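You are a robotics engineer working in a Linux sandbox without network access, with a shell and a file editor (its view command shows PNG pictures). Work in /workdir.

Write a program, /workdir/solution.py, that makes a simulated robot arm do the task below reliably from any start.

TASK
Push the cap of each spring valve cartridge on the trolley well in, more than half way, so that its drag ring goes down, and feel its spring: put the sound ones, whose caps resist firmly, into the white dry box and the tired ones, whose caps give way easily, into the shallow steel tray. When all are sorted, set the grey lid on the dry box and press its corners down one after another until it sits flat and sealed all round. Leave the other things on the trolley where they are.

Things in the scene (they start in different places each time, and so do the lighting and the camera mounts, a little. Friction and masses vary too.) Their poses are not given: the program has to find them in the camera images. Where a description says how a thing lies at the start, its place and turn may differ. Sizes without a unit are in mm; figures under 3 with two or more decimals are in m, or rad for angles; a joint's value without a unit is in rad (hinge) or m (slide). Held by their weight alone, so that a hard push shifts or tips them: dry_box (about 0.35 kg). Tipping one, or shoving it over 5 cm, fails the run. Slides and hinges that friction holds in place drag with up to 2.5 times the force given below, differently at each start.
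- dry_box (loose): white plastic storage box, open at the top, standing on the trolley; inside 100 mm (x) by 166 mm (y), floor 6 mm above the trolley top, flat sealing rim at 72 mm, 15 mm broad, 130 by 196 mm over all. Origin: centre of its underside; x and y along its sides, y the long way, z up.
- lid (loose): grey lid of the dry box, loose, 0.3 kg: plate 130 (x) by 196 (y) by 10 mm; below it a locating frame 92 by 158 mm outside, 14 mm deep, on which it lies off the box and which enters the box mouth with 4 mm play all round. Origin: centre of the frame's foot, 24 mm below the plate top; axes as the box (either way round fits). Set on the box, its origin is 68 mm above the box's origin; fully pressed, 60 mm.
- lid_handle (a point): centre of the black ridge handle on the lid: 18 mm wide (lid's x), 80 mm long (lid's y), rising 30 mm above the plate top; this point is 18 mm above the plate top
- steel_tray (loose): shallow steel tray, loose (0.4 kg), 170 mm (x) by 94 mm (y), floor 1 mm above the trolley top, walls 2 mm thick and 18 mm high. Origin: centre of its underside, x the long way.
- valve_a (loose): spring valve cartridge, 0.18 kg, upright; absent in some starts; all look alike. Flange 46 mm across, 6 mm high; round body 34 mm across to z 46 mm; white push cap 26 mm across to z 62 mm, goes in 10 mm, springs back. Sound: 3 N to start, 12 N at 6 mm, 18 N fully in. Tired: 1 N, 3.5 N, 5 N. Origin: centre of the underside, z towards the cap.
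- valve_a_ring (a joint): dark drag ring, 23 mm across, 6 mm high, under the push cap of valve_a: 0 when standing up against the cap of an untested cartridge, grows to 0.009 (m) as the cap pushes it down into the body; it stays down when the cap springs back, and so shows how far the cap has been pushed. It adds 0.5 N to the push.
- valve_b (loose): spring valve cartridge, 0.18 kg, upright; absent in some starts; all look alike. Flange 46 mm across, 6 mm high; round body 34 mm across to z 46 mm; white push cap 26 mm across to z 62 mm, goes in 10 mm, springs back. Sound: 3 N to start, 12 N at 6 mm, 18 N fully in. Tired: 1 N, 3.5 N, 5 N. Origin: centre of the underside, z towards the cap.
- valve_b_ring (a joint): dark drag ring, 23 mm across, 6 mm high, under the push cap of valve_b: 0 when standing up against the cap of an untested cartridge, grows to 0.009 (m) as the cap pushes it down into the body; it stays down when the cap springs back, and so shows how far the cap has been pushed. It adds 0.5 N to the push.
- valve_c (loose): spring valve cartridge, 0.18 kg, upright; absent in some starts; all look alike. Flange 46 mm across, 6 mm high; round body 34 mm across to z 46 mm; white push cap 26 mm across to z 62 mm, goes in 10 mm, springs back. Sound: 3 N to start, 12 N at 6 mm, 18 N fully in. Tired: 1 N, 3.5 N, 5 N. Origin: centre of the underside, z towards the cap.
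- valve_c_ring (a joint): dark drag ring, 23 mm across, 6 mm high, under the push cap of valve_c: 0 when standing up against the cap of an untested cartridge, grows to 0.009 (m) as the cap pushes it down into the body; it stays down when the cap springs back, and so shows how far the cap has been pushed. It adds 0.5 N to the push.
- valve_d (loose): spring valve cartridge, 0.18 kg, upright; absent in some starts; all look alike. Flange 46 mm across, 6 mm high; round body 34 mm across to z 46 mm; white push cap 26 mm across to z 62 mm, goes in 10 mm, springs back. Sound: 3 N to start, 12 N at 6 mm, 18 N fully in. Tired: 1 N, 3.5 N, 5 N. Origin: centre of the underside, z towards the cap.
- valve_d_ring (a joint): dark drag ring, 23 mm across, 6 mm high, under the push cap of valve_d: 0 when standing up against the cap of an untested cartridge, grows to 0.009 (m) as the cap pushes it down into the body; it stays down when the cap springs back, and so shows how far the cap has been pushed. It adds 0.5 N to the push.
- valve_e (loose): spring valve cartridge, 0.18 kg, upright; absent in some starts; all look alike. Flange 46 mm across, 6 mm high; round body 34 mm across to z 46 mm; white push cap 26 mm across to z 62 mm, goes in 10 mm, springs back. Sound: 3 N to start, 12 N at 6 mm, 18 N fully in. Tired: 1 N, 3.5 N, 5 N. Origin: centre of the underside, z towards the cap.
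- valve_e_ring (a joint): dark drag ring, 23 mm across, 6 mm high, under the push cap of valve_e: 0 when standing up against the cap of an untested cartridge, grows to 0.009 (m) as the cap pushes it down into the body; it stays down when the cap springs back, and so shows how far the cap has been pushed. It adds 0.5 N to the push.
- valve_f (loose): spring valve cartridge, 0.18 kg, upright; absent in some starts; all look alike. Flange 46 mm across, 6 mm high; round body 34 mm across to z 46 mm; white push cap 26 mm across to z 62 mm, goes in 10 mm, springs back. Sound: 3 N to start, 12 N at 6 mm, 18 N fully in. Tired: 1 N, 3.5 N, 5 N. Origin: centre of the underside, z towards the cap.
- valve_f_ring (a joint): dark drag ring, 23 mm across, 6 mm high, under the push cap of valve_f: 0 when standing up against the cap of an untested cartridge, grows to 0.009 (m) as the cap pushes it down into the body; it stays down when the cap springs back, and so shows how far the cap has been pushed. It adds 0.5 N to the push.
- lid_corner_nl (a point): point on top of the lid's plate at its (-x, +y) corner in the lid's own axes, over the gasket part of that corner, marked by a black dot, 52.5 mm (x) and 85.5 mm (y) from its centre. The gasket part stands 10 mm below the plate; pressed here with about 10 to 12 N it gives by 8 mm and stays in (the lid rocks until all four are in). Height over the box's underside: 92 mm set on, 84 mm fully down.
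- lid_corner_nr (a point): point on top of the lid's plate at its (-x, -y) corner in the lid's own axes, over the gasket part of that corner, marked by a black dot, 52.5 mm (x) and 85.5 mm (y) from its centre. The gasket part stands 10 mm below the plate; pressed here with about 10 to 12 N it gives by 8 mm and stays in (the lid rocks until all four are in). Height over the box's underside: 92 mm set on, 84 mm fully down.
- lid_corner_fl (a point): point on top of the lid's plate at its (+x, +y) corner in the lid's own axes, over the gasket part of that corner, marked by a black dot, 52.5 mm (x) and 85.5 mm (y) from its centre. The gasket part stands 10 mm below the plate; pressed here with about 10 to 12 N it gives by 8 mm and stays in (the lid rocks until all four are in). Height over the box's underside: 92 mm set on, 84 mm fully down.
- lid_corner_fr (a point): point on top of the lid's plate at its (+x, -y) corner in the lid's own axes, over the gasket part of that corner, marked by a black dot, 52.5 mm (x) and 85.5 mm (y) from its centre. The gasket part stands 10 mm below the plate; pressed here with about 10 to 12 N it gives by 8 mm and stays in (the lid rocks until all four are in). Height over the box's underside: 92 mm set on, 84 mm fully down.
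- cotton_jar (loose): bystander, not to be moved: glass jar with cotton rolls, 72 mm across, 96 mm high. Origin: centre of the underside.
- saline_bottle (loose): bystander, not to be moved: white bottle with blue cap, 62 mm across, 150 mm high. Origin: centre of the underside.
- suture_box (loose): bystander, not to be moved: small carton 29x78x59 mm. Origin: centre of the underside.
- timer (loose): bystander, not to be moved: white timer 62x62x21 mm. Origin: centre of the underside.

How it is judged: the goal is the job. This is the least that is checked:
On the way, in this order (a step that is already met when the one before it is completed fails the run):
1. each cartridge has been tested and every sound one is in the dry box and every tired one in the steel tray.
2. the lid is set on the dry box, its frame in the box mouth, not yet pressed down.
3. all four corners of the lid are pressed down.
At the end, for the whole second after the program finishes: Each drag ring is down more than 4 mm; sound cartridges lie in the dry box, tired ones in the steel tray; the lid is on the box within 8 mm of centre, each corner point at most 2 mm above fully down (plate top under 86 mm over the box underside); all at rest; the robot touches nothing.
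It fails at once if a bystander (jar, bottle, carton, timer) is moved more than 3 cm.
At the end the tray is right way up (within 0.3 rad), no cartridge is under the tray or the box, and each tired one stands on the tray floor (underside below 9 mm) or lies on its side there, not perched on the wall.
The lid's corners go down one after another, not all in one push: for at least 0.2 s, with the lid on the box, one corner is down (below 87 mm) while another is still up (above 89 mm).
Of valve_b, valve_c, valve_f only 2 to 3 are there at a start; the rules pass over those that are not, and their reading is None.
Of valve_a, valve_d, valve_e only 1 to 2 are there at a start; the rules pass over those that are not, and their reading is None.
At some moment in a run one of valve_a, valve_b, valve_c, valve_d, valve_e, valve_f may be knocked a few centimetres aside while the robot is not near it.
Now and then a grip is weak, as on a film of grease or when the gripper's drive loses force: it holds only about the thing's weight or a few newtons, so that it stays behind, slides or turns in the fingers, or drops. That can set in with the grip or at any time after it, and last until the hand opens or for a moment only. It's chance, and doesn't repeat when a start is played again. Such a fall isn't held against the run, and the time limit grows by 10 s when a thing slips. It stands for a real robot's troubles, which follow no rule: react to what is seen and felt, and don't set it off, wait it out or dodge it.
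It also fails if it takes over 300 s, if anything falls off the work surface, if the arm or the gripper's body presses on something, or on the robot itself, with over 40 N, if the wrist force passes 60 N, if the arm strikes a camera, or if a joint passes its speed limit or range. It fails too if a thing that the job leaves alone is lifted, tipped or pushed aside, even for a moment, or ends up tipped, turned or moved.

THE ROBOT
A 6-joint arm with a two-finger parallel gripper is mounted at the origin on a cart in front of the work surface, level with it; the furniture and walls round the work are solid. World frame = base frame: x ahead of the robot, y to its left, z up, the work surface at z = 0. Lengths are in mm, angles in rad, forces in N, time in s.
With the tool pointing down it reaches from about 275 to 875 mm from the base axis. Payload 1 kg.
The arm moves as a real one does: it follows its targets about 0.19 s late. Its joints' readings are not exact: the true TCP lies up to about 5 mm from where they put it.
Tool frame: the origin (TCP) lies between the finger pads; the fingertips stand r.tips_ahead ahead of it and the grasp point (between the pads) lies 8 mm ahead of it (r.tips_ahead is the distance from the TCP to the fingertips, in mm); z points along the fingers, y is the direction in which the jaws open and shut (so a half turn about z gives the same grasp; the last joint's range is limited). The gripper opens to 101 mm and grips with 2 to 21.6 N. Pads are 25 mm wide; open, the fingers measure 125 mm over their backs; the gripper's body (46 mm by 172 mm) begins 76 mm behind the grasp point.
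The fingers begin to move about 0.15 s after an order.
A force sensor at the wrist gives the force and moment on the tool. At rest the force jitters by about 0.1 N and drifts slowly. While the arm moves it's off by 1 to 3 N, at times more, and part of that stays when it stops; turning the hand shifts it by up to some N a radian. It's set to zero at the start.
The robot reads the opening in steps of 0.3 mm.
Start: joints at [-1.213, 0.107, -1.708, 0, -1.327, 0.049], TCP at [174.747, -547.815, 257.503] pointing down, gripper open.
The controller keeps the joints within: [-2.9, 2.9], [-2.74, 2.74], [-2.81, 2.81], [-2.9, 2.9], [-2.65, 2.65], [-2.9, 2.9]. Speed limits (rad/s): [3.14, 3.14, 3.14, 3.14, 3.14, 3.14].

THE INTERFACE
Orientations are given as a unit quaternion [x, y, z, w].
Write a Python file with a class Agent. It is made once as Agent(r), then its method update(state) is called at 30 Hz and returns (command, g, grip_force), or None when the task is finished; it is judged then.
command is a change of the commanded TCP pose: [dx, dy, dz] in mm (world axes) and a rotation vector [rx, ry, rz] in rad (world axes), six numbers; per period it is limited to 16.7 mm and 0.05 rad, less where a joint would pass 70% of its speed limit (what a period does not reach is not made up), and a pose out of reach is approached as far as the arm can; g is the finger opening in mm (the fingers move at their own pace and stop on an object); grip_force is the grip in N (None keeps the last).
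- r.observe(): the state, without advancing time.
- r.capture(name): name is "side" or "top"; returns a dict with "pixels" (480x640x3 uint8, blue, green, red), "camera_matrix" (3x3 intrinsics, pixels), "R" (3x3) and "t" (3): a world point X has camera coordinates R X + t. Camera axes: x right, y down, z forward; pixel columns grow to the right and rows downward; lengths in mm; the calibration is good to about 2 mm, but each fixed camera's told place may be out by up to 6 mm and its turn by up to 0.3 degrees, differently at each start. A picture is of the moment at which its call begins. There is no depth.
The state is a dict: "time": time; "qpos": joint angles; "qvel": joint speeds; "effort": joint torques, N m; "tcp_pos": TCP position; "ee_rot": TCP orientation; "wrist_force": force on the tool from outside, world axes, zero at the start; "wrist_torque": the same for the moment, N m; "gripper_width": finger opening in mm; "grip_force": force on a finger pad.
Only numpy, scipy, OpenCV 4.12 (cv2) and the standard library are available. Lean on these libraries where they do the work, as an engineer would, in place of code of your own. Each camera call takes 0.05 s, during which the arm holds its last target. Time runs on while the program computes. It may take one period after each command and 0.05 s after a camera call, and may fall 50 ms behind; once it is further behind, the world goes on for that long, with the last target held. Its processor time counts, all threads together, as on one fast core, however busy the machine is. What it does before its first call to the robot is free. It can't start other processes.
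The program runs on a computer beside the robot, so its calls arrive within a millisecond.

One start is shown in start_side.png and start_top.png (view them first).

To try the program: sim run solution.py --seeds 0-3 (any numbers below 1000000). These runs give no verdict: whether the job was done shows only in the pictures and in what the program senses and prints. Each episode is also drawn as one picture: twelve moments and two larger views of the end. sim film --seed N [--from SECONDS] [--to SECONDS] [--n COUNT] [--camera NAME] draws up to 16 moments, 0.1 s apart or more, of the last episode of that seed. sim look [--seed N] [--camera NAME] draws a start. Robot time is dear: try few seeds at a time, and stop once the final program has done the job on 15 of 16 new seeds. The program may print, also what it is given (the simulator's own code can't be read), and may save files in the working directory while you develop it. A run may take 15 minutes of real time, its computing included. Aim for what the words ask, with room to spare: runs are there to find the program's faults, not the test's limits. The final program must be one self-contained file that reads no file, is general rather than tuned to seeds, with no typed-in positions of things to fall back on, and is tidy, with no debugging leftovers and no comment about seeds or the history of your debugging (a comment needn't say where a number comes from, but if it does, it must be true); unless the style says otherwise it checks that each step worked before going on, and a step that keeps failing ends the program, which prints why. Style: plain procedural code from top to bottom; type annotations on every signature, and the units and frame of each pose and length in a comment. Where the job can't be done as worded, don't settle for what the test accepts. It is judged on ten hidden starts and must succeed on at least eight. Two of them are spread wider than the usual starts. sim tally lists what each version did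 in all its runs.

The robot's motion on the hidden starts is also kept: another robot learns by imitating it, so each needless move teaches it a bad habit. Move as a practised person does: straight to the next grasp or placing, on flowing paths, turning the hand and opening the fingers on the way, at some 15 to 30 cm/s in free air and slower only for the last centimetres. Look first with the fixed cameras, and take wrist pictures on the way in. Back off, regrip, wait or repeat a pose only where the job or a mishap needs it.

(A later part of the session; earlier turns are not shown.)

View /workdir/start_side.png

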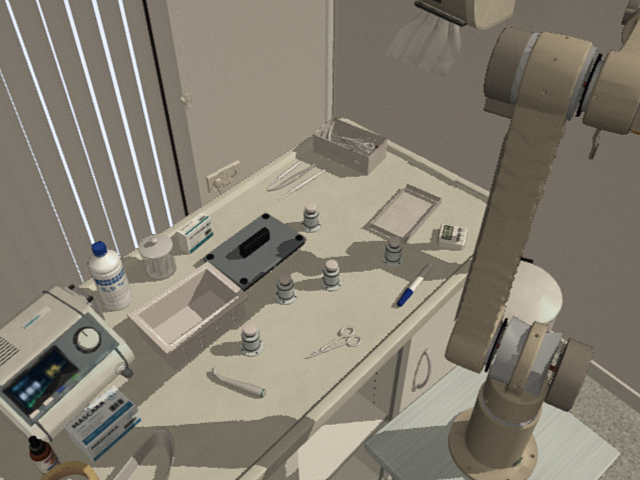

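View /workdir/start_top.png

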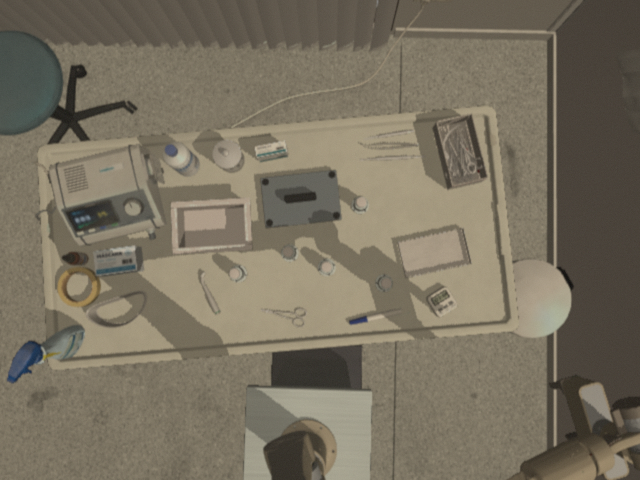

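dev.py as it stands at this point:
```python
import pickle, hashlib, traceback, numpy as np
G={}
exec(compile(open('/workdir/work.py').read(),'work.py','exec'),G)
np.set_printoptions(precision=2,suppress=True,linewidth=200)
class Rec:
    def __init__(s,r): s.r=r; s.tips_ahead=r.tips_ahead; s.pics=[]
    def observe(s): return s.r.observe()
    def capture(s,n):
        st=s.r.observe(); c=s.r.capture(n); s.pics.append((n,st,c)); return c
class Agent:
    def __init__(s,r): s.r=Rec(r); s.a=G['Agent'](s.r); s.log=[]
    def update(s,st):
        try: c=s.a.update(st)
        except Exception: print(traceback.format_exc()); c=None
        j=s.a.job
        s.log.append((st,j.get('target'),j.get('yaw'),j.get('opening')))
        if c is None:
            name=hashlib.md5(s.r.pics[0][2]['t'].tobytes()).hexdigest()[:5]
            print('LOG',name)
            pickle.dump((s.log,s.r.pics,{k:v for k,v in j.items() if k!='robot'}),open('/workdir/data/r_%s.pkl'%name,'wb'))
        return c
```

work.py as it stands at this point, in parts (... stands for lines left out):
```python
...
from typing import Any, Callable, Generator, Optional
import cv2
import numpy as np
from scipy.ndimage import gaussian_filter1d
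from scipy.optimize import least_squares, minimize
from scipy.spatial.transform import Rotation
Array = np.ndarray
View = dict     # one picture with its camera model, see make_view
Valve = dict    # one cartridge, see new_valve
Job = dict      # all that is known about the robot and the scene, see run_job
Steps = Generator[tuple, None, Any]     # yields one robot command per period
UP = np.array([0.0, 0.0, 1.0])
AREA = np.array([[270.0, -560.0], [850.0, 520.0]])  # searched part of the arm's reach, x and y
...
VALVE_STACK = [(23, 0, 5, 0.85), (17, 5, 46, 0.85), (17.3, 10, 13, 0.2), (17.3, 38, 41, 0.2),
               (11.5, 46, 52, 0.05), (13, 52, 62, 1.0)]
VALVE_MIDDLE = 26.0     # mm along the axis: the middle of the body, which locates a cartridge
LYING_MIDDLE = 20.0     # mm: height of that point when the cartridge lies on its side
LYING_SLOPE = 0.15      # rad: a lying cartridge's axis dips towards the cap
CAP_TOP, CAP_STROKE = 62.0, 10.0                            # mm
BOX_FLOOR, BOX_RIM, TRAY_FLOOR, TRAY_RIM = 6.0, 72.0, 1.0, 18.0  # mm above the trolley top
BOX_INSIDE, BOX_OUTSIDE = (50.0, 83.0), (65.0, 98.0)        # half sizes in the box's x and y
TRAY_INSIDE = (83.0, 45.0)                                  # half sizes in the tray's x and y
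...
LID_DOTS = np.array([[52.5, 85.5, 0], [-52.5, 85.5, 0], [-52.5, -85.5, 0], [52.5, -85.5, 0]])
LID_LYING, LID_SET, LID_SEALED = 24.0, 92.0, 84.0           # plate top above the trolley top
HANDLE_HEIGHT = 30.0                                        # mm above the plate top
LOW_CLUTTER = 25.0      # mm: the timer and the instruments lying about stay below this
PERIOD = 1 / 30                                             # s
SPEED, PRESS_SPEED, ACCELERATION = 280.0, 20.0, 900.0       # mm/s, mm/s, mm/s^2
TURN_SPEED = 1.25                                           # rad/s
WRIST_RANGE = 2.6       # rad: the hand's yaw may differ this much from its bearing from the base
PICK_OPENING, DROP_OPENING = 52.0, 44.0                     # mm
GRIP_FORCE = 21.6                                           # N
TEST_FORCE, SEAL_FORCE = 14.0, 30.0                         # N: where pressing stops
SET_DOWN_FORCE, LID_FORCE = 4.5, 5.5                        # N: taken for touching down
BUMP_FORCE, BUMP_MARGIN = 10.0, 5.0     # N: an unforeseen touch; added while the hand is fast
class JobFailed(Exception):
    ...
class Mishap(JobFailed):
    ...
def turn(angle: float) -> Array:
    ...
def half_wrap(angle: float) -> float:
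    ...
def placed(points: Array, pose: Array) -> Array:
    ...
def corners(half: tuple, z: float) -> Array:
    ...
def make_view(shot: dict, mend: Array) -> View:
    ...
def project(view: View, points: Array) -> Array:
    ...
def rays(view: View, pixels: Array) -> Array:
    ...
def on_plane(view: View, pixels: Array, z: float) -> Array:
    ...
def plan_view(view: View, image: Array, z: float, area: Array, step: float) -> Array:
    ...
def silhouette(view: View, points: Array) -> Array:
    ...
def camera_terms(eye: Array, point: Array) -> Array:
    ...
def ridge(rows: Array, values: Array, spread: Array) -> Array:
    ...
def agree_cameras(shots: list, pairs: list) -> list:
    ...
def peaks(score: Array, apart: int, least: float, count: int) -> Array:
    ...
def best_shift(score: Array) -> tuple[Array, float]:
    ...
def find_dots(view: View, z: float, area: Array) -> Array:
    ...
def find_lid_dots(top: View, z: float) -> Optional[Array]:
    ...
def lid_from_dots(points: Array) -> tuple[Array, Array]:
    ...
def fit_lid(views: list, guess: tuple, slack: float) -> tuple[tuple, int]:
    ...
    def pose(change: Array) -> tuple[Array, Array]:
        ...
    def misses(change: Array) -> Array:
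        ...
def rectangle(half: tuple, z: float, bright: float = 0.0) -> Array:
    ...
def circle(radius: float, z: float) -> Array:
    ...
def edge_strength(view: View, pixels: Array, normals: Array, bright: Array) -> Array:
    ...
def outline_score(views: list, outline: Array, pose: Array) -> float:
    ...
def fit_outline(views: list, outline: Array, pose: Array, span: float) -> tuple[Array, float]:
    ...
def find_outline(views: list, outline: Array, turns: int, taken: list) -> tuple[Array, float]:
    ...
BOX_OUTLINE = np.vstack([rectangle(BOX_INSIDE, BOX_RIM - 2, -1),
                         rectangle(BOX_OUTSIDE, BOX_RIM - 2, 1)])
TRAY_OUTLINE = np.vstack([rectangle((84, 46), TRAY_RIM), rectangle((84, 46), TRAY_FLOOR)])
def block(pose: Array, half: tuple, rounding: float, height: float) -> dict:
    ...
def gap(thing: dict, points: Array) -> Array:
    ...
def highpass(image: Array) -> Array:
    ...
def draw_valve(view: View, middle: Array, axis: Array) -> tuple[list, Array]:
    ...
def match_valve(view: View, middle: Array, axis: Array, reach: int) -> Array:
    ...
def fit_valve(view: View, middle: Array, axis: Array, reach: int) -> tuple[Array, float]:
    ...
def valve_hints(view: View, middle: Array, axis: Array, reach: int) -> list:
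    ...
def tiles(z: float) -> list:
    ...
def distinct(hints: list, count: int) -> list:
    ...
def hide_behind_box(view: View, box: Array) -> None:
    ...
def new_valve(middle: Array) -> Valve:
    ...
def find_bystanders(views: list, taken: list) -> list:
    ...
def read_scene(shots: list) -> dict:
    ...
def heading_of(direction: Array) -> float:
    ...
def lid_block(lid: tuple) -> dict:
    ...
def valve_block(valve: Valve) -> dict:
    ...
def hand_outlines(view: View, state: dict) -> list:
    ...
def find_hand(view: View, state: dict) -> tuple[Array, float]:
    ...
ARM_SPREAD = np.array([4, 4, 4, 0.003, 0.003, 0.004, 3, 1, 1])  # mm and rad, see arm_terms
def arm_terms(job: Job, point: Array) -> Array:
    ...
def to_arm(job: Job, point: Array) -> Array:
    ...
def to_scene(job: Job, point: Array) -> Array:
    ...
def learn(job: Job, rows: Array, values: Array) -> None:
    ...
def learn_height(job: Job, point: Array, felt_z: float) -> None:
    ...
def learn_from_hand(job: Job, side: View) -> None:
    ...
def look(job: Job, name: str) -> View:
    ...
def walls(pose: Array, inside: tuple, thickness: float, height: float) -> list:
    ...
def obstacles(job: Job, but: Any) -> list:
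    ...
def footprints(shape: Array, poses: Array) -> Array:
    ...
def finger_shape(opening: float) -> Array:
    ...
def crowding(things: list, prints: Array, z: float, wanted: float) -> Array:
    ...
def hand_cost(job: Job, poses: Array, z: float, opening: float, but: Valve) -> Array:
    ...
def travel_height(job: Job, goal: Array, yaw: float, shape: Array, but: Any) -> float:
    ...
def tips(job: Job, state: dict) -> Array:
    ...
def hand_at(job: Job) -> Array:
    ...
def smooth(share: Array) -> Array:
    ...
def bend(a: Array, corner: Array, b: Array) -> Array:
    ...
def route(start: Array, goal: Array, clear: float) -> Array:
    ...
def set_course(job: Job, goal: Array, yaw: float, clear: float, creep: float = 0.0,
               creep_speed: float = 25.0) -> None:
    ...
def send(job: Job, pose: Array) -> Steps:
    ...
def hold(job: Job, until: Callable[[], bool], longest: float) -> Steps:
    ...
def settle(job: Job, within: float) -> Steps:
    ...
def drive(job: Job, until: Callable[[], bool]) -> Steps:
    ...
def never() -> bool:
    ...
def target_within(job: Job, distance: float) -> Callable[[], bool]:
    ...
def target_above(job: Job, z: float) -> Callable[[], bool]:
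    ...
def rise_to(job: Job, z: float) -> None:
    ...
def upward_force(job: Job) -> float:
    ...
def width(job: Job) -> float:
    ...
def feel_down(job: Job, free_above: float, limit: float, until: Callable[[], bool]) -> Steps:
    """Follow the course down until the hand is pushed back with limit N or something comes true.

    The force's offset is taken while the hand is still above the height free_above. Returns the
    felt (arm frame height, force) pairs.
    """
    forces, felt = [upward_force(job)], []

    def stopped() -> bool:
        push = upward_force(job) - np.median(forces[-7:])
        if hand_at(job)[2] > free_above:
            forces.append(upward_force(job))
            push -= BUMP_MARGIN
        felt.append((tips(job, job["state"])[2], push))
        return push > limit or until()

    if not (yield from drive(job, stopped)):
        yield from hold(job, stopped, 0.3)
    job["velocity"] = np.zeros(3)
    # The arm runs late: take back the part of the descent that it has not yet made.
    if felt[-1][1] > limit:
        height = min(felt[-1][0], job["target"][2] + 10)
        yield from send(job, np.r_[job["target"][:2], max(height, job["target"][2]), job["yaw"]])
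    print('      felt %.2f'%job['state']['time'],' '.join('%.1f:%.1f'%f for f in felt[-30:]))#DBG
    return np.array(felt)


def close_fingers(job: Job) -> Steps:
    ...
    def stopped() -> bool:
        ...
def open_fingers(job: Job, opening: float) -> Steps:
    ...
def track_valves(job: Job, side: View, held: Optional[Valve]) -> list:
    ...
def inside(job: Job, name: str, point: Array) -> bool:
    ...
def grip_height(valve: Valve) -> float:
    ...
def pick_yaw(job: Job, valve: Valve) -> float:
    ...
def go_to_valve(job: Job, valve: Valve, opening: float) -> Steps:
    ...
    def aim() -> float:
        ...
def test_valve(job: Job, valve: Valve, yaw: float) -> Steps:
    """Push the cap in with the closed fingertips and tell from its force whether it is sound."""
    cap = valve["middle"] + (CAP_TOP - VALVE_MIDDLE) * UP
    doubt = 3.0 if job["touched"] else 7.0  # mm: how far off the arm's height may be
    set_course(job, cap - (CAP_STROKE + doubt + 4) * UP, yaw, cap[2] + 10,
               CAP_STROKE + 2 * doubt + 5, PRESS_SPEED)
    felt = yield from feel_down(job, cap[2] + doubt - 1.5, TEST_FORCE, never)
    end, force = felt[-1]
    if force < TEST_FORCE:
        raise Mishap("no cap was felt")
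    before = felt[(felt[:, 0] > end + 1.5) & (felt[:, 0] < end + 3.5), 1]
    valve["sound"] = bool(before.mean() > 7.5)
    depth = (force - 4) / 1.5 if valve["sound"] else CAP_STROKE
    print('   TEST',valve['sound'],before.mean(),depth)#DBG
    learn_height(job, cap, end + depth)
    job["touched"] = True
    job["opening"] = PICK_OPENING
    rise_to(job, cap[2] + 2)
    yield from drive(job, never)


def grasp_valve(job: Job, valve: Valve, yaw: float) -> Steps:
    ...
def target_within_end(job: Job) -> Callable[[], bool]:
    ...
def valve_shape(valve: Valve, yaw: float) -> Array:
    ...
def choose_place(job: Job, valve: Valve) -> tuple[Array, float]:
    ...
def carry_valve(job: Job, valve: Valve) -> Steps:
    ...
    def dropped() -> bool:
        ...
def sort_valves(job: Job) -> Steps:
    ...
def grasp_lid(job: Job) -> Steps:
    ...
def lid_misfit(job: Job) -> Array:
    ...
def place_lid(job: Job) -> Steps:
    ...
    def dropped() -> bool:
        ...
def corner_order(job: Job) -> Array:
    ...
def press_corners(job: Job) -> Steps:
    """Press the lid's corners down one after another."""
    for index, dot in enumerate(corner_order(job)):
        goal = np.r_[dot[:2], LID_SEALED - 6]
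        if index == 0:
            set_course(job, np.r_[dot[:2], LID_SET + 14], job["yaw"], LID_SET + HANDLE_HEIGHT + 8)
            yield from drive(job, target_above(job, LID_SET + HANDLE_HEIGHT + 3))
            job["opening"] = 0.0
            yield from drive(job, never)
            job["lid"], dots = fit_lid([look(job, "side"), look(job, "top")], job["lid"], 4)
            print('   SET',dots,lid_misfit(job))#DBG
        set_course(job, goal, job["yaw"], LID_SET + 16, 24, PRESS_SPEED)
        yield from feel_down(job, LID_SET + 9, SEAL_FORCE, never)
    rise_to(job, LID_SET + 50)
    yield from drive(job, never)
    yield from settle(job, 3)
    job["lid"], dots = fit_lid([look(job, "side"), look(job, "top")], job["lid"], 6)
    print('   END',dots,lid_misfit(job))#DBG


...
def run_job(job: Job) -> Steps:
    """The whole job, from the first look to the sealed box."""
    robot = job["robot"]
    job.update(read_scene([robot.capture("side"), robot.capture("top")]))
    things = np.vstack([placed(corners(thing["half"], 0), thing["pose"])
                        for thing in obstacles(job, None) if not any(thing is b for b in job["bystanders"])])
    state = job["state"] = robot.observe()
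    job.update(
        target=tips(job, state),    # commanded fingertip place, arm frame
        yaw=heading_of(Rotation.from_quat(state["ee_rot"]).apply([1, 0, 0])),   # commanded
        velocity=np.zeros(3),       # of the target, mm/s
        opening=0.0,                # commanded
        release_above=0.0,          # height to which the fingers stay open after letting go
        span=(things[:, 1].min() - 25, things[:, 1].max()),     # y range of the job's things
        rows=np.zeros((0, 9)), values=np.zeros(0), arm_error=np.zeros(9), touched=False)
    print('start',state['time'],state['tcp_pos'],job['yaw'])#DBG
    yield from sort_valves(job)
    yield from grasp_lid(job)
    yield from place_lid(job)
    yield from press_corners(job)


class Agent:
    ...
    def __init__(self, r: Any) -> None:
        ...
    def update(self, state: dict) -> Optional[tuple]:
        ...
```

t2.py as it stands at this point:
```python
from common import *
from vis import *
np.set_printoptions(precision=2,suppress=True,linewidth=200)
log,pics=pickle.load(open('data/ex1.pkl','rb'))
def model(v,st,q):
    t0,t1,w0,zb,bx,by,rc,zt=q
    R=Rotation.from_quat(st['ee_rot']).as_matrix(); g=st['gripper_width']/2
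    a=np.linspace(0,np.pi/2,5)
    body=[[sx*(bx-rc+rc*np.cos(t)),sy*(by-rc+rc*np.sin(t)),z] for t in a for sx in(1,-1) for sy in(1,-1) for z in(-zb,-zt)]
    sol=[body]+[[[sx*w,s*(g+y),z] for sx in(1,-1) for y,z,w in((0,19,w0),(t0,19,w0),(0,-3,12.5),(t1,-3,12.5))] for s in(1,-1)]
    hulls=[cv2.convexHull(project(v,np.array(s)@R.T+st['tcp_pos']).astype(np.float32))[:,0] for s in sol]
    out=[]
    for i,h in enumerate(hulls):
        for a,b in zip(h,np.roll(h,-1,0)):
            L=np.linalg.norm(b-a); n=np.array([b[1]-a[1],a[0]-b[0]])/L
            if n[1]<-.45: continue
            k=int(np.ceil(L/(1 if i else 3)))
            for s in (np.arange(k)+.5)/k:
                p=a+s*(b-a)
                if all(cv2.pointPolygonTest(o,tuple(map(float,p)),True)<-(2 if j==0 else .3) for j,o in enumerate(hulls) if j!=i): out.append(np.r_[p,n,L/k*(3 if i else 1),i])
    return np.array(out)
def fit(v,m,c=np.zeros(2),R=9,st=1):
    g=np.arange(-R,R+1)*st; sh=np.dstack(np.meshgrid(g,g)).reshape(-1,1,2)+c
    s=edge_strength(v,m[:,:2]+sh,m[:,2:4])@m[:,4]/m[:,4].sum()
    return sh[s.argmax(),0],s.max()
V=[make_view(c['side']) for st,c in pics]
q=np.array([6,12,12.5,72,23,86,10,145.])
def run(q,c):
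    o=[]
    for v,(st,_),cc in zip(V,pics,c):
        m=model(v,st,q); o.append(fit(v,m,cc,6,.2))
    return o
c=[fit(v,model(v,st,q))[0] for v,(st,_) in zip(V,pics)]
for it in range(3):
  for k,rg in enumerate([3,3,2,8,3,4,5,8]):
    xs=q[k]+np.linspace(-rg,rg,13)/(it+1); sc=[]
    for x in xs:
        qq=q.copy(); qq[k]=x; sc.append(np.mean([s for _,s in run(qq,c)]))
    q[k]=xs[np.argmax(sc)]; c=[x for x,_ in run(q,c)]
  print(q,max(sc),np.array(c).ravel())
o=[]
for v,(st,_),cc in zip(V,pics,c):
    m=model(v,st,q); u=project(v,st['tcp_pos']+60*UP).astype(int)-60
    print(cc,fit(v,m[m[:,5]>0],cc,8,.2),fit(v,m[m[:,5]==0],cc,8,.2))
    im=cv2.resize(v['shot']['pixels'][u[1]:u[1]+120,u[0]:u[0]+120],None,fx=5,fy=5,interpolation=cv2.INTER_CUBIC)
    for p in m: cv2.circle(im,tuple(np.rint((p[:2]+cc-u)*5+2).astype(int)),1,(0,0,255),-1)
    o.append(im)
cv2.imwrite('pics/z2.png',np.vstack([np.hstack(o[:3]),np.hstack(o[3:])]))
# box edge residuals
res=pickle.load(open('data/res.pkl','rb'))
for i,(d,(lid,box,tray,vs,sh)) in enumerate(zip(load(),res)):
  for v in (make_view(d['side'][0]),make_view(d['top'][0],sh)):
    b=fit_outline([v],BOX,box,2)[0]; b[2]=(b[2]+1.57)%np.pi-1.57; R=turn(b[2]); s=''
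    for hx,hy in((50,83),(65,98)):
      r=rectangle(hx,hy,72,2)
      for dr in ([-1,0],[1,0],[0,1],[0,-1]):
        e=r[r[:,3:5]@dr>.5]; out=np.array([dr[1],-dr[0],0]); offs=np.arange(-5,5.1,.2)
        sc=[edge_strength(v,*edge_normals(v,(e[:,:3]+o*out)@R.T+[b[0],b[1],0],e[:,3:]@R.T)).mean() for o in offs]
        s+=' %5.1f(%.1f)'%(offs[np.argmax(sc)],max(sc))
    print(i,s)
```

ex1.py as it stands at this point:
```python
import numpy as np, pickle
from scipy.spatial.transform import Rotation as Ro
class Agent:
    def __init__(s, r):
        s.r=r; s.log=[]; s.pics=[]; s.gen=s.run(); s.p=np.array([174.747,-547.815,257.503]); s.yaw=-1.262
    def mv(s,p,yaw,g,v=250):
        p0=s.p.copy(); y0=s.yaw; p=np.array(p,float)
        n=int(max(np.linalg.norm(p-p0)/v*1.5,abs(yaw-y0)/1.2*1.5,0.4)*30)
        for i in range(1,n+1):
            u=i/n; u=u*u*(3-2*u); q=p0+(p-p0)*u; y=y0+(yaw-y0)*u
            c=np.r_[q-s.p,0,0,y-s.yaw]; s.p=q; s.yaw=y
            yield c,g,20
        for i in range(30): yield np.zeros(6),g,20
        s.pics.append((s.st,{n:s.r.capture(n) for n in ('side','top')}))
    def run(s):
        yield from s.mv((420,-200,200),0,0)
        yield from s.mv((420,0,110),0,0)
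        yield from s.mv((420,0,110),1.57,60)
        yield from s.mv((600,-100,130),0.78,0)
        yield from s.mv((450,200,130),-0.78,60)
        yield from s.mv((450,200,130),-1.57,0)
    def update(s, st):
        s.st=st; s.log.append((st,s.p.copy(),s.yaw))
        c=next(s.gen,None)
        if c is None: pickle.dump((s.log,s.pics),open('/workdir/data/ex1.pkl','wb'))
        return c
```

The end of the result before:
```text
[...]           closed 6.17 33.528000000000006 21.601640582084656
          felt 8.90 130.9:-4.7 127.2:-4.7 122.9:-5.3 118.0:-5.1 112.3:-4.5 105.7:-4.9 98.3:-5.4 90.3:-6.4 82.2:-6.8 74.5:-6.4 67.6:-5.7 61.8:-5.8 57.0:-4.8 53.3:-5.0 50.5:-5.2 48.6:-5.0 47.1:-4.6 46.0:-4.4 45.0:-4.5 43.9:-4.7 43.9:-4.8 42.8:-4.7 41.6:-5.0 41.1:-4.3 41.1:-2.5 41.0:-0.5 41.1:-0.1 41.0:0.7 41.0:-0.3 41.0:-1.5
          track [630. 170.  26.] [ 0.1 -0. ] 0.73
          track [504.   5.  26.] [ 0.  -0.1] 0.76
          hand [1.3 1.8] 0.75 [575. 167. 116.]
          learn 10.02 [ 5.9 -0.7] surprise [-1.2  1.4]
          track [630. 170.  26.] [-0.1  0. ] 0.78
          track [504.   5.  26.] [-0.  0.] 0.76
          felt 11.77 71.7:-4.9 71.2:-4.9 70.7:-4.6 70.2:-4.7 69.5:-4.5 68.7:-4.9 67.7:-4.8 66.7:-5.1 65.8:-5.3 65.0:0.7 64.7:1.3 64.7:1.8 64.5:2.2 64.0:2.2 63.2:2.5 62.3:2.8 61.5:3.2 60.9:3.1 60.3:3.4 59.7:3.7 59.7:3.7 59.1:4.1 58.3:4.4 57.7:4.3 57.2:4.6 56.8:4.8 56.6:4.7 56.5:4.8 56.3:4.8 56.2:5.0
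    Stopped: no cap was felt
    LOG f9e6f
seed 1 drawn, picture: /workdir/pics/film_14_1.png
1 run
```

```bash
cd /workdir; python3 - <<'E'
s=open('work.py').read()
s=s.replace('''    robot = job["robot"]
    job.update(read_scene''','''    robot = job["robot"]
    # The arm sags until it is first commanded; it settles on its target during the first look.
    yield np.zeros(6), job["state"]["gripper_width"], GRIP_FORCE
    job.update(read_scene''')
s=s.replace("cap - (CAP_STROKE + doubt + 4) * UP","cap - (CAP_STROKE + doubt + 10) * UP").replace("CAP_STROKE + 2 * doubt + 5,","CAP_STROKE + 2 * doubt + 11,")
s=s.replace("LID_SEALED - 6]","LID_SEALED - 14]").replace("LID_SET + 16, 24,","LID_SET + 16, 32,").replace("felt[-30:]","felt[-45:]")
open('work.py','w').write(s)
E
sim run dev.py --seeds 1
```

```text
seed 1: ran (13.43 s, 0.98 s of it while the program computed)
  peaks (forces smoothed over 0.04 s; joint_speed as a share of its limit): {'wrist_N': 15.79, 'joint_speed': 0.22}
  printed:
    box 0.6236313414821064 tray 0.6265766107257468
       v 0.74 0.74 [-0.34  0.1 ]
       v 0.77 0.77 [0.07 0.02]
       v 0.73 0.74 [ 0.6  -0.71]
       v 0.14 0.51 [2.26 0.26]
       v 0.27 0.54 [ 5.44 -4.79]
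       v 0.11 0.51 [-3.31  3.35]
    start 1.1167 [ 173.34 -541.96  249.89] -1.2626942200697373
          hand [0.8 2.6] 0.7 [ 472. -187.  133.]
          learn 3.15 [ 7.1 -4.3] surprise [ 7.1 -4.3]
          track [630. 170.  26.] [0. 0.] 0.77
          track [ 512. -134.   26.] [-0.3 -0.1] 0.65
          track [504.   5.  26.] [ 0.4 -0.4] 0.75
          felt 5.03 87.7:-6.1 84.2:-6.8 81.7:-6.6 80.1:-5.2 79.1:-4.6 78.4:-4.6 77.8:-4.2 77.2:-4.3 76.5:-4.5 75.7:-4.8 74.9:-5.0 74.2:-4.7 73.7:-5.0 73.2:-5.0 72.7:-4.7 72.1:-4.7 71.4:-4.5 70.6:-5.1 69.7:-4.9 68.8:-5.1 68.0:0.0 67.2:-0.2 66.4:0.1 65.7:0.1 65.0:0.3 64.7:2.7 64.9:2.5 64.7:3.6 64.2:4.5 63.6:5.6 63.1:6.0 62.7:6.8 62.3:7.5 61.9:8.0 61.5:8.5 61.1:9.0 60.8:9.9 60.4:10.4 60.0:11.1 59.7:11.7 59.3:12.2 58.9:12.9 58.6:13.3 58.2:13.8 57.8:14.6
       TEST True 10.427120544786026 7.040067184431938
          learn 5.03 [2.9] surprise [1.9]
          felt 5.83 67.9:0.0 68.5:-0.3 69.6:-4.5 70.9:-4.3 71.6:-4.0 71.6:-4.3 70.9:-5.1 69.5:-4.5 67.3:0.3 64.2:0.1 60.1:0.3 55.2:-0.4 50.2:-1.0 45.5:-1.0
          closed 6.23 33.528000000000006 21.602266430854797
          felt 9.00 138.8:-5.0 136.7:-5.4 134.0:-5.2 130.9:-5.6 127.1:-5.5 122.8:-4.9 117.9:-5.2 112.2:-5.1 105.7:-5.6 98.3:-5.7 90.3:-5.3 82.2:-5.0 74.5:-6.2 67.6:-5.5 61.7:-5.8 56.9:-6.1 53.2:-6.0 50.5:-5.2 48.5:-4.8 47.0:-4.8 45.9:-4.7 44.9:-4.2 43.8:-4.5 43.8:-4.5 42.7:-4.7 41.5:-5.1 41.0:-4.2 40.9:-2.6 40.9:-0.5 40.9:0.4 40.9:0.7 40.9:-0.4 40.9:-1.6 40.9:-1.9
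          track [630. 170.  26.] [ 0.  -0.1] 0.73
          track [504.   5.  26.] [-0.1  0. ] 0.76
          hand [2.1 2.7] 0.75 [575. 168. 116.]
          learn 10.12 [ 8.7 -0.8] surprise [1.8 1.3]
          track [630. 169.  26.] [-0.  0.] 0.78
          track [504.   5.  26.] [ 0. -0.] 0.76
          felt 12.13 75.5:-3.8 75.3:-4.0 74.9:-4.0 74.2:-4.8 73.4:-4.9 72.6:-5.1 72.0:-4.9 71.5:-5.0 71.0:-4.7 70.5:-4.9 69.8:-4.7 69.0:-4.8 68.0:-5.0 67.0:-5.4 66.1:-0.2 65.2:0.4 64.8:1.5 64.8:1.5 64.7:2.1 64.2:2.6 63.5:3.0 62.6:2.6 61.8:2.8 61.1:3.2 60.5:3.6 60.0:4.0 59.3:4.0 58.6:4.4 57.9:4.7 57.2:4.8 56.5:4.9 55.9:8.9 56.0:6.7 55.9:8.9 55.9:8.9 56.0:9.2 56.0:10.6 55.9:11.3 56.0:11.6 55.9:12.2 55.9:12.1 55.9:12.5 56.0:12.4 56.0:12.4 56.0:12.5
    Stopped: no cap was felt
    LOG f9e6f
seed 1 drawn, picture: /workdir/pics/film_15_1.png
1 run
```

```bash
cd /workdir; python3 -c "
import pickle,numpy as np
np.set_printoptions(precision=1,suppress=True,linewidth=200)
log,pics,j=pickle.load(open('data/r_f9e6f.pkl','rb'))
prev=None
for st,t,y,o in log:
  if t is not None and (9.2<st['time']<10.6 or 5<st['time']<6.7 or st['time']<1.7): print('%.3f'%st['time'],st['tcp_pos']-[0,0,19],t,(st['tcp_pos']-prev),st['wrist_force'],'%.1f %.1f'%(st['gripper_width'],st['grip_force']))
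  prev=st['tcp_pos']
for n,st,c in pics: print(n,st['time'],st['tcp_pos'])
"
```

```text
0.033 [ 173.3 -541.9  230.8] [ 173.9 -540.9  230.7] [ 0.   0.2 -0.2] [-0. -0. -0.] 100.8 0.0
1.150 [ 173.3 -542.   230.9] [ 175.2 -539.4  230.2] [-0.  -0.1  0.1] [-0.1  0.3 -0.2] 100.8 0.0
1.183 [ 173.3 -541.9  230.8] [ 177.  -537.2  229.6] [-0.   0.  -0.1] [-0.1  0.4 -0.1] 100.8 0.0
1.217 [ 173.3 -541.9  230.7] [ 179.5 -534.2  228.7] [ 0.   0.  -0.1] [-0.   0.3 -0.2] 100.8 0.0
1.250 [ 173.3 -541.8  230.7] [ 182.6 -530.4  227.6] [0. 0. 0.] [-0.1  0.2 -0.2] 100.8 0.0
1.283 [ 173.5 -541.8  231. ] [ 186.4 -525.9  226.3] [0.2 0.1 0.2] [-0.4  0.3 -0.2] 100.1 0.0
1.317 [ 174.4 -541.5  231.4] [ 190.8 -520.7  224.8] [0.8 0.2 0.5] [-0.5 -0.2  0.3] 97.5 0.0
1.350 [ 175.9 -540.7  232. ] [ 195.7 -514.7  223.1] [1.5 0.8 0.6] [-0.5 -0.5  0.2] 94.0 0.0
1.383 [ 178.  -539.3  232.6] [ 201.4 -507.9  221.1] [2.1 1.5 0.5] [0.1 0.  0.6] 89.7 0.0
1.417 [ 180.7 -537.   232.8] [ 207.2 -500.9  219.1] [2.7 2.2 0.2] [ 0.1 -0.4  0.2] 85.3 0.0
1.450 [ 183.9 -534.   232.6] [ 213.  -493.9  217.1] [ 3.2  3.  -0.2] [ 0.5  0.2 -0.1] 80.5 0.0
1.483 [ 187.7 -530.1  231.9] [ 218.8 -486.9  215.1] [ 3.8  3.9 -0.7] [-0.  -0.1  0.8] 75.9 0.0
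1.517 [ 192.1 -525.3  230.9] [ 224.6 -479.9  213. ] [ 4.4  4.8 -1.1] [-0.3 -0.9  0.5] 71.1 0.0
1.550 [ 197.  -519.7  229.5] [ 230.5 -472.9  211. ] [ 4.9  5.6 -1.4] [-0.3  0.4  0.2] 66.5 0.0
1.583 [ 202.3 -513.6  227.9] [ 236.3 -465.9  209. ] [ 5.2  6.1 -1.6] [-0.4  1.  -0.9] 61.7 0.0
1.617 [ 207.6 -507.3  226.2] [ 242.1 -458.9  207. ] [ 5.4  6.4 -1.7] [-0.9  1.6 -1. ] 56.9 0.0
1.650 [ 213.1 -500.7  224.4] [ 247.9 -451.8  204.9] [ 5.5  6.5 -1.8] [-0.8  1.4 -0.4] 52.1 0.0
1.683 [ 218.8 -494.   222.6] [ 253.8 -444.8  202.9] [ 5.6  6.7 -1.8] [-0.5  0.3 -0.1] 47.5 0.0
5.033 [ 520.8 -143.6   57.4] [ 518.2 -136.9   51.2] [ 0.  -0.  -0.4] [-6.   1.3 15. ] 0.5 7.3
5.067 [ 520.8 -143.6   57.1] [ 518.2 -137.    53.2] [ 0.  -0.  -0.3] [-6.2  1.3 15.3] 0.5 7.6
5.100 [ 520.7 -143.5   56.9] [ 518.2 -137.    56.2] [-0.1  0.  -0.2] [-5.7  1.7 14.8] 0.5 7.6
5.133 [ 520.5 -143.4   57.2] [ 518.2 -137.    60.2] [-0.2  0.1  0.3] [-4.7  1.5 13.7] 0.5 7.1
5.167 [ 520.4 -143.4   58.4] [ 518.2 -137.    63.3] [-0.1  0.1  1.1] [-4.7  1.1 12.3] 0.5 6.2
5.200 [ 520.5 -143.3   59.9] [ 518.2 -137.    65.4] [0.1 0.  1.5] [-4.1  1.1 10.3] 1.0 5.0
5.233 [ 521.5 -143.1   61.4] [ 518.2 -137.    66.4] [0.9 0.2 1.5] [-1.6  2.4  7.3] 3.6 3.9
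5.267 [ 523.  -142.9   63.2] [ 518.2 -137.    66.7] [1.5 0.2 1.8] [0.9 1.5 4. ] 7.1 2.6
5.300 [ 523.8 -143.    65.4] [ 518.2 -137.    66.7] [ 0.8 -0.1  2.2] [1.8 0.1 1.4] 11.4 0.4
5.333 [ 521.8 -143.3   67.1] [ 518.2 -137.    66.7] [-2.  -0.2  1.7] [-0.8 -0.5  0.9] 16.0 0.0
5.367 [ 519.2 -143.2   67.6] [ 518.2 -137.    66.7] [-2.6  0.   0.6] [-1.7 -1.2  0.2] 20.6 0.0
5.400 [ 517.9 -142.5   67.9] [ 518.2 -136.9   65.7] [-1.3  0.7  0.3] [-1.8 -0.4 -0.6] 25.4 0.0
5.433 [ 518.  -142.    68.5] [ 518.1 -136.9   63.7] [0.1 0.5 0.6] [-0.7  0.  -0.9] 30.0 0.0
5.467 [ 518.3 -142.2   69.6] [ 517.9 -136.7   60.7] [ 0.4 -0.1  1.2] [-0.7  0.2 -0.1] 34.8 0.0
5.500 [ 518.5 -142.7   70.9] [ 517.6 -136.3   56.7] [ 0.2 -0.6  1.2] [-1.  -0.7  0.3] 39.6 0.0
5.533 [ 519.  -143.    71.6] [ 517.1 -135.9   51.7] [ 0.5 -0.3  0.8] [-0.6 -0.6  0.9] 44.2 0.0
5.567 [ 519.6 -142.8   71.6] [ 516.9 -135.6   45.8] [ 0.6  0.2 -0. ] [0.2 0.1 0.8] 48.3 0.0
5.600 [ 519.8 -142.5   70.9] [ 516.9 -135.6   40.4] [ 0.2  0.3 -0.8] [-0.8  0.6  0.2] 50.0 0.0
5.633 [ 519.8 -142.7   69.5] [ 516.9 -135.6   36.1] [ 0.1 -0.2 -1.4] [-1.   0.5  0.7] 51.1 0.0
5.667 [ 520.5 -143.1   67.3] [ 516.9 -135.6   32.8] [ 0.6 -0.4 -2.2] [-0.6 -0.8  0.6] 51.6 0.0
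5.700 [ 520.9 -143.2   64.2] [ 516.9 -135.6   30.5] [ 0.5 -0.1 -3.1] [-0.8 -0.7  0.4] 51.8 0.0
5.733 [ 520.8 -142.8   60.1] [ 516.9 -135.6   29.2] [-0.1  0.3 -4.1] [-0.6  0.6  0.7] 51.8 0.0
5.767 [ 520.  -142.5   55.2] [ 516.9 -135.6   27.8] [-0.8  0.4 -4.9] [-0.5  0.3 -0. ] 51.8 0.0
5.800 [ 518.7 -142.2   50.2] [ 516.9 -135.6   26.7] [-1.2  0.3 -5.1] [-0.4 -0.1 -0.6] 52.1 0.0
5.833 [ 517.5 -142.    45.5] [ 516.9 -135.6   26.7] [-1.3  0.2 -4.6] [-0.7 -0.2 -0.7] 52.1 0.0
5.867 [ 516.6 -141.8   41.8] [ 516.9 -135.6   26.7] [-0.9  0.2 -3.7] [-0.9 -0.2 -0.9] 52.1 0.0
5.900 [ 516.3 -141.6   39.1] [ 516.9 -135.6   26.7] [-0.3  0.1 -2.7] [-1.6  0.3 -0.9] 52.1 0.0
5.933 [ 516.7 -141.6   37.3] [ 516.9 -135.6   26.7] [ 0.4 -0.  -1.8] [-0.9  0.1 -0.8] 52.1 0.0
5.967 [ 517.3 -141.8   36.3] [ 516.9 -135.6   26.7] [ 0.6 -0.1 -1. ] [-1.4 -0.1 -0.6] 52.1 0.0
6.000 [ 517.8 -141.9   35.7] [ 516.9 -135.6   26.7] [ 0.5 -0.1 -0.5] [-1.4 -0.6 -0. ] 51.6 0.0
6.033 [ 518.2 -142.    35.4] [ 516.9 -135.6   26.7] [ 0.4 -0.1 -0.3] [-0.9 -0.5  0.2] 49.0 0.0
6.067 [ 518.4 -142.    35.3] [ 516.9 -135.6   26.7] [ 0.3  0.  -0.2] [-0.6 -0.3  0.2] 45.2 0.0
6.100 [ 518.6 -141.9   35.1] [ 516.9 -135.6   26.7] [ 0.2  0.  -0.1] [-0.8 -0.   0.1] 40.9 0.0
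6.133 [ 518.6 -141.9   35. ] [ 516.9 -135.6   26.7] [ 0.   0.  -0.2] [-0.7  0.  -0.1] 36.6 0.0
6.167 [ 518.4 -141.9   34.9] [ 516.9 -135.6   26.7] [-0.2 -0.  -0. ] [-1.4 -0.3  0.6] 33.5 21.6
6.200 [ 518.4 -141.9   34.9] [ 516.9 -135.6   26.7] [-0. -0. -0.] [-1.4  0.   0.3] 33.5 21.6
6.233 [ 518.4 -141.9   34.9] [ 516.9 -135.6   27.7] [0. 0. 0.] [-1.4 -0.1  0.4] 33.5 21.6
6.267 [ 518.4 -141.9   34.9] [ 516.9 -135.6   29.7] [ 0. -0. -0.] [-1.7 -0.1  0.6] 33.5 21.6
6.300 [ 518.4 -141.9   34.9] [ 516.9 -135.6   32.7] [-0. -0. -0.] [-1.6 -0.2  0.6] 33.5 21.6
6.333 [ 518.4 -141.9   34.9] [ 516.9 -135.6   36.7] [0. 0. 0.] [-1.8 -0.   0.6] 33.5 21.6
6.367 [ 518.4 -141.9   34.9] [ 516.9 -135.6   41.7] [-0. -0.  0.] [-1.6 -0.3  0.2] 33.5 21.6
6.400 [ 518.4 -141.9   34.9] [ 516.9 -135.6   47.7] [-0.  0.  0.] [-0.7 -0.3 -1.4] 33.5 21.6
6.433 [ 517.7 -141.6   35.1] [ 516.9 -135.6   54.7] [-0.6  0.3  0.2] [ 0.4  0.2 -2.6] 33.5 21.6
6.467 [ 516.  -141.1   36.1] [ 516.9 -135.6   62.7] [-1.7  0.5  1. ] [-0.6 -0.1 -3.4] 33.5 21.6
6.500 [ 514.4 -140.7   38.1] [ 516.9 -135.6   71.7] [-1.7  0.4  2. ] [-0.9 -0.5 -3.6] 33.5 21.6
6.533 [ 513.5 -140.5   41.3] [ 516.9 -135.6   81. ] [-0.9  0.2  3.3] [-1.4  0.2 -3.4] 33.5 21.6
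6.567 [ 513.7 -140.6   46. ] [ 516.9 -135.6   89.8] [ 0.2 -0.   4.6] [-1.6  0.4 -3.5] 33.5 21.6
6.600 [ 514.4 -140.7   52.2] [ 516.9 -135.6   97.6] [ 0.8 -0.2  6.2] [-1. -0. -4.] 33.5 21.6
6.633 [ 515.4 -141.    59.6] [ 516.9 -135.6  104.4] [ 1.  -0.2  7.5] [-0.4 -0.5 -2.6] 33.5 21.6
6.667 [ 516.3 -141.2   67.8] [ 516.9 -135.   110.1] [ 0.9 -0.2  8.2] [-1.2 -0.9 -1.7] 33.5 21.6
9.283 [511.4 169.9  36.7] [509.8 176.1  32.5] [-2.5 -1.  -2.8] [-1.  -0.1 -0.4] 42.7 0.0
9.317 [510.9 169.7  36.5] [509.8 176.1  35.5] [-0.5 -0.2 -0.3] [-1.6 -0.1 -0.4] 43.2 0.0
9.350 [511.4 170.1  36.5] [509.8 176.1  39.5] [0.5 0.3 0. ] [-0.7  0.  -0.3] 43.7 0.0
9.383 [511.7 170.1  36.9] [509.8 176.1  44.5] [0.2 0.1 0.4] [-0.8  0.2 -0.1] 43.9 0.0
9.417 [511.3 169.9  37.4] [509.8 176.1  50.5] [-0.4 -0.3  0.5] [-0.5  0.2 -0.4] 43.9 0.0
9.450 [510.3 169.4  38.1] [509.8 176.1  57.5] [-1.  -0.4  0.7] [-0.8  0.  -0.5] 43.9 0.0
9.483 [509.1 169.1  39.3] [509.8 176.1  65.5] [-1.2 -0.3  1.2] [-0.8 -0.1 -1.2] 43.9 0.0
9.517 [508.3 168.9  41.6] [509.8 176.1  73.6] [-0.9 -0.2  2.3] [-1.3 -0.  -1.2] 43.9 0.0
9.550 [508.3 168.9  45.2] [509.8 176.1  80.5] [ 0.  -0.   3.6] [-0.1  0.6 -1.1] 43.9 0.0
9.583 [508.4 168.8  50.3] [509.8 176.1  86.5] [ 0.1 -0.1  5.1] [-1.4  0.6  0. ] 43.9 0.0
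9.617 [509.1 169.   56.6] [510.9 176.   91.3] [0.7 0.2 6.3] [-1.4 -0.4 -0.4] 43.9 0.0
9.650 [509.9 169.5  63.7] [513.5 175.8  95.4] [0.8 0.4 7.1] [-0.6 -0.8 -0.3] 43.9 0.0
9.683 [510.8 169.9  71.1] [517.8 175.6  98.9] [1.  0.4 7.4] [-0.  -0.5  0.3] 43.9 0.0
9.717 [511.6 170.2  78.3] [523.5 175.2 101.9] [0.8 0.2 7.2] [-0.7 -0.4  0.7] 43.4 0.0
9.750 [512.4 170.4  85. ] [530.6 174.8 104.3] [0.7 0.2 6.7] [-1.1 -0.2  1.4] 40.9 0.0
9.783 [513.3 170.7  90.8] [538.9 174.3 106.1] [0.9 0.3 5.8] [-1.4 -0.7  1.4] 37.3 0.0
9.817 [514.9 170.9  95.8] [548.1 173.7 107.3] [1.6 0.2 5. ] [-0.8 -0.1  1.3] 33.0 0.0
9.850 [517.6 170.8 100.1] [557.4 173.2 108. ] [ 2.7 -0.1  4.3] [-1.8 -0.2  0.8] 28.4 0.0
9.883 [521.6 170.5 104. ] [566.7 172.6 108.3] [ 4.  -0.3  3.8] [-1.6 -0.4  0.4] 23.9 0.0
9.917 [526.8 170.1 107.3] [576.1 172.1 108.4] [ 5.2 -0.3  3.4] [-2.1 -0.   0.2] 19.1 0.0
9.950 [533.3 169.9 110.2] [585.4 171.5 108.1] [ 6.5 -0.2  2.9] [-1.6 -0.2 -0.2] 14.5 0.0
9.983 [540.9 169.7 112.6] [594.7 170.9 107.5] [ 7.5 -0.2  2.3] [-1.   0.5 -0.1] 9.7 0.0
10.017 [548.9 169.3 114.2] [603.9 170.4 106.4] [ 8.  -0.4  1.7] [-0.9  0.6  0.1] 5.1 0.0
10.050 [557.2 168.7 115.3] [612.4 169.8 104.7] [ 8.3 -0.6  1.1] [0.5 0.3 1.4] 2.5 0.0
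10.083 [565.8 168.1 115.8] [619.8 169.4 102.4] [ 8.5 -0.6  0.5] [ 0.3 -0.3  0.3] 1.3 0.0
10.117 [574.5 167.6 115.9] [623.5 169.4  96.6] [ 8.8 -0.6  0.1] [-0.5 -0.6  1.1] 0.5 0.0
10.200 [596.8 166.1 114.2] [627.5 169.5  90.3] [22.3 -1.4 -1.6] [0.  0.3 1.6] 0.5 0.0
10.233 [604.8 165.4 112.9] [630.7 169.5  84.9] [ 8.  -0.7 -1.4] [ 1.5 -0.2  1.6] 0.5 0.0
10.267 [610.1 164.6 111.3] [633.2 169.5  80.1] [ 5.4 -0.9 -1.6] [ 1.2 -1.1  1.1] 0.5 0.0
10.300 [614.1 164.1 109.4] [634.8 169.5  76. ] [ 3.9 -0.5 -1.9] [ 0.2 -1.5  0.7] 0.5 0.0
10.333 [618.6 164.4 106.8] [635.6 169.5  72.7] [ 4.6  0.3 -2.6] [-0.3 -1.   0.7] 0.5 0.0
10.367 [623.5 164.8 103.3] [635.9 169.5  70.4] [ 4.9  0.4 -3.6] [ 0.5 -0.1  1.2] 0.5 0.0
10.400 [627.2 164.7  98.8] [635.9 169.5  69. ] [ 3.6 -0.1 -4.4] [0.7 0.1 0.2] 0.5 0.0
10.433 [629.4 164.1  93.9] [635.9 169.5  68.4] [ 2.3 -0.6 -4.9] [-0.2 -0.2  1. ] 0.5 0.0
10.467 [631.  163.6  88.9] [635.9 169.5  67.7] [ 1.5 -0.5 -5. ] [-0.1 -0.6 -0.3] 0.5 0.0
10.500 [632.1 163.4  84.4] [635.9 169.5  67. ] [ 1.1 -0.2 -4.6] [ 0.5 -0.3 -1. ] 0.5 0.0
10.533 [632.7 163.3  80.7] [635.9 169.5  66.4] [ 0.6 -0.1 -3.7] [-0.5 -0.4 -1.4] 0.5 0.0
10.567 [633.1 163.3  78.1] [635.9 169.5  65.7] [ 0.4 -0.  -2.6] [-0.8 -0.1 -1.5] 0.5 0.0
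side 0.0333 [ 173.3 -541.9  249.8]
top 0.0833 [ 173.3 -541.7  249.5]
side 3.15 [ 472.5 -187.1  152. ]
side 9.2 [513.9 170.9  58.6]
side 10.1167 [574.5 167.6 134.9]
```

```bash
cd /workdir; cat > t5.py <<'E'
import pickle,time
exec(open('work.py').read())
np.set_printoptions(precision=1,suppress=True,linewidth=200)
log,pics,j=pickle.load(open('data/r_f9e6f.pkl','rb'))
o=[]
for n,st,c in pics[2:]:
    t0=time.process_time(); v=make_view(c,np.zeros(6)); t1=time.process_time(); sh,sc=find_hand(v,st); print(st['tcp_pos'],sh,sc,t1-t0,time.process_time()-t1)
    u=project(v,st['tcp_pos']+50*UP).astype(int)-60
    im=cv2.resize(c['pixels'][u[1]:u[1]+120,u[0]:u[0]+120],None,fx=5,fy=5,interpolation=cv2.INTER_CUBIC)
    for h in hand_outlines(v,st): cv2.polylines(im,[np.rint((h+sh-u)*5+2).astype(int)],True,(0,0,255))
    o.append(im)
cv2.imwrite('pics/z2.png',np.hstack(o))
for st,c in pickle.load(open('data/ex1.pkl','rb'))[1]: print(st['tcp_pos'],find_hand(make_view(c['side'],np.zeros(6)),st))
E
python3 t5.py
```

View /workdir/pics/z2.png

```text
[ 472.5 -187.1  152. ] [2.5 1.2] 0.7017254692283236 0.006276064999999997 0.005968414000000033
[513.9 170.9  58.6] [3.4 0.4] 0.5643295946542469 0.003567110999999956 0.005365445000000024
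[574.5 167.6 134.9] [3.9 1.1] 0.7531970757759775 0.0027749329999999794 0.004002633000000033
[ 420. -200.  200.] (array([2.3, 1.2]), 0.7196318197695765)
[420.  -0. 110.] (array([2.6, 0.9]), 0.7339594086730634)
[420.   0. 110.] (array([2.7, 0.7]), 0.8002347581558551)
[ 600. -100.  130.] (array([2.4, 1.5]), 0.703742856406686)
[450. 200. 130.] (array([3.3, 0.2]), 0.7012245896722245)
[450. 200. 130.] (array([3.3, 0.5]), 0.7180519063471825)
```

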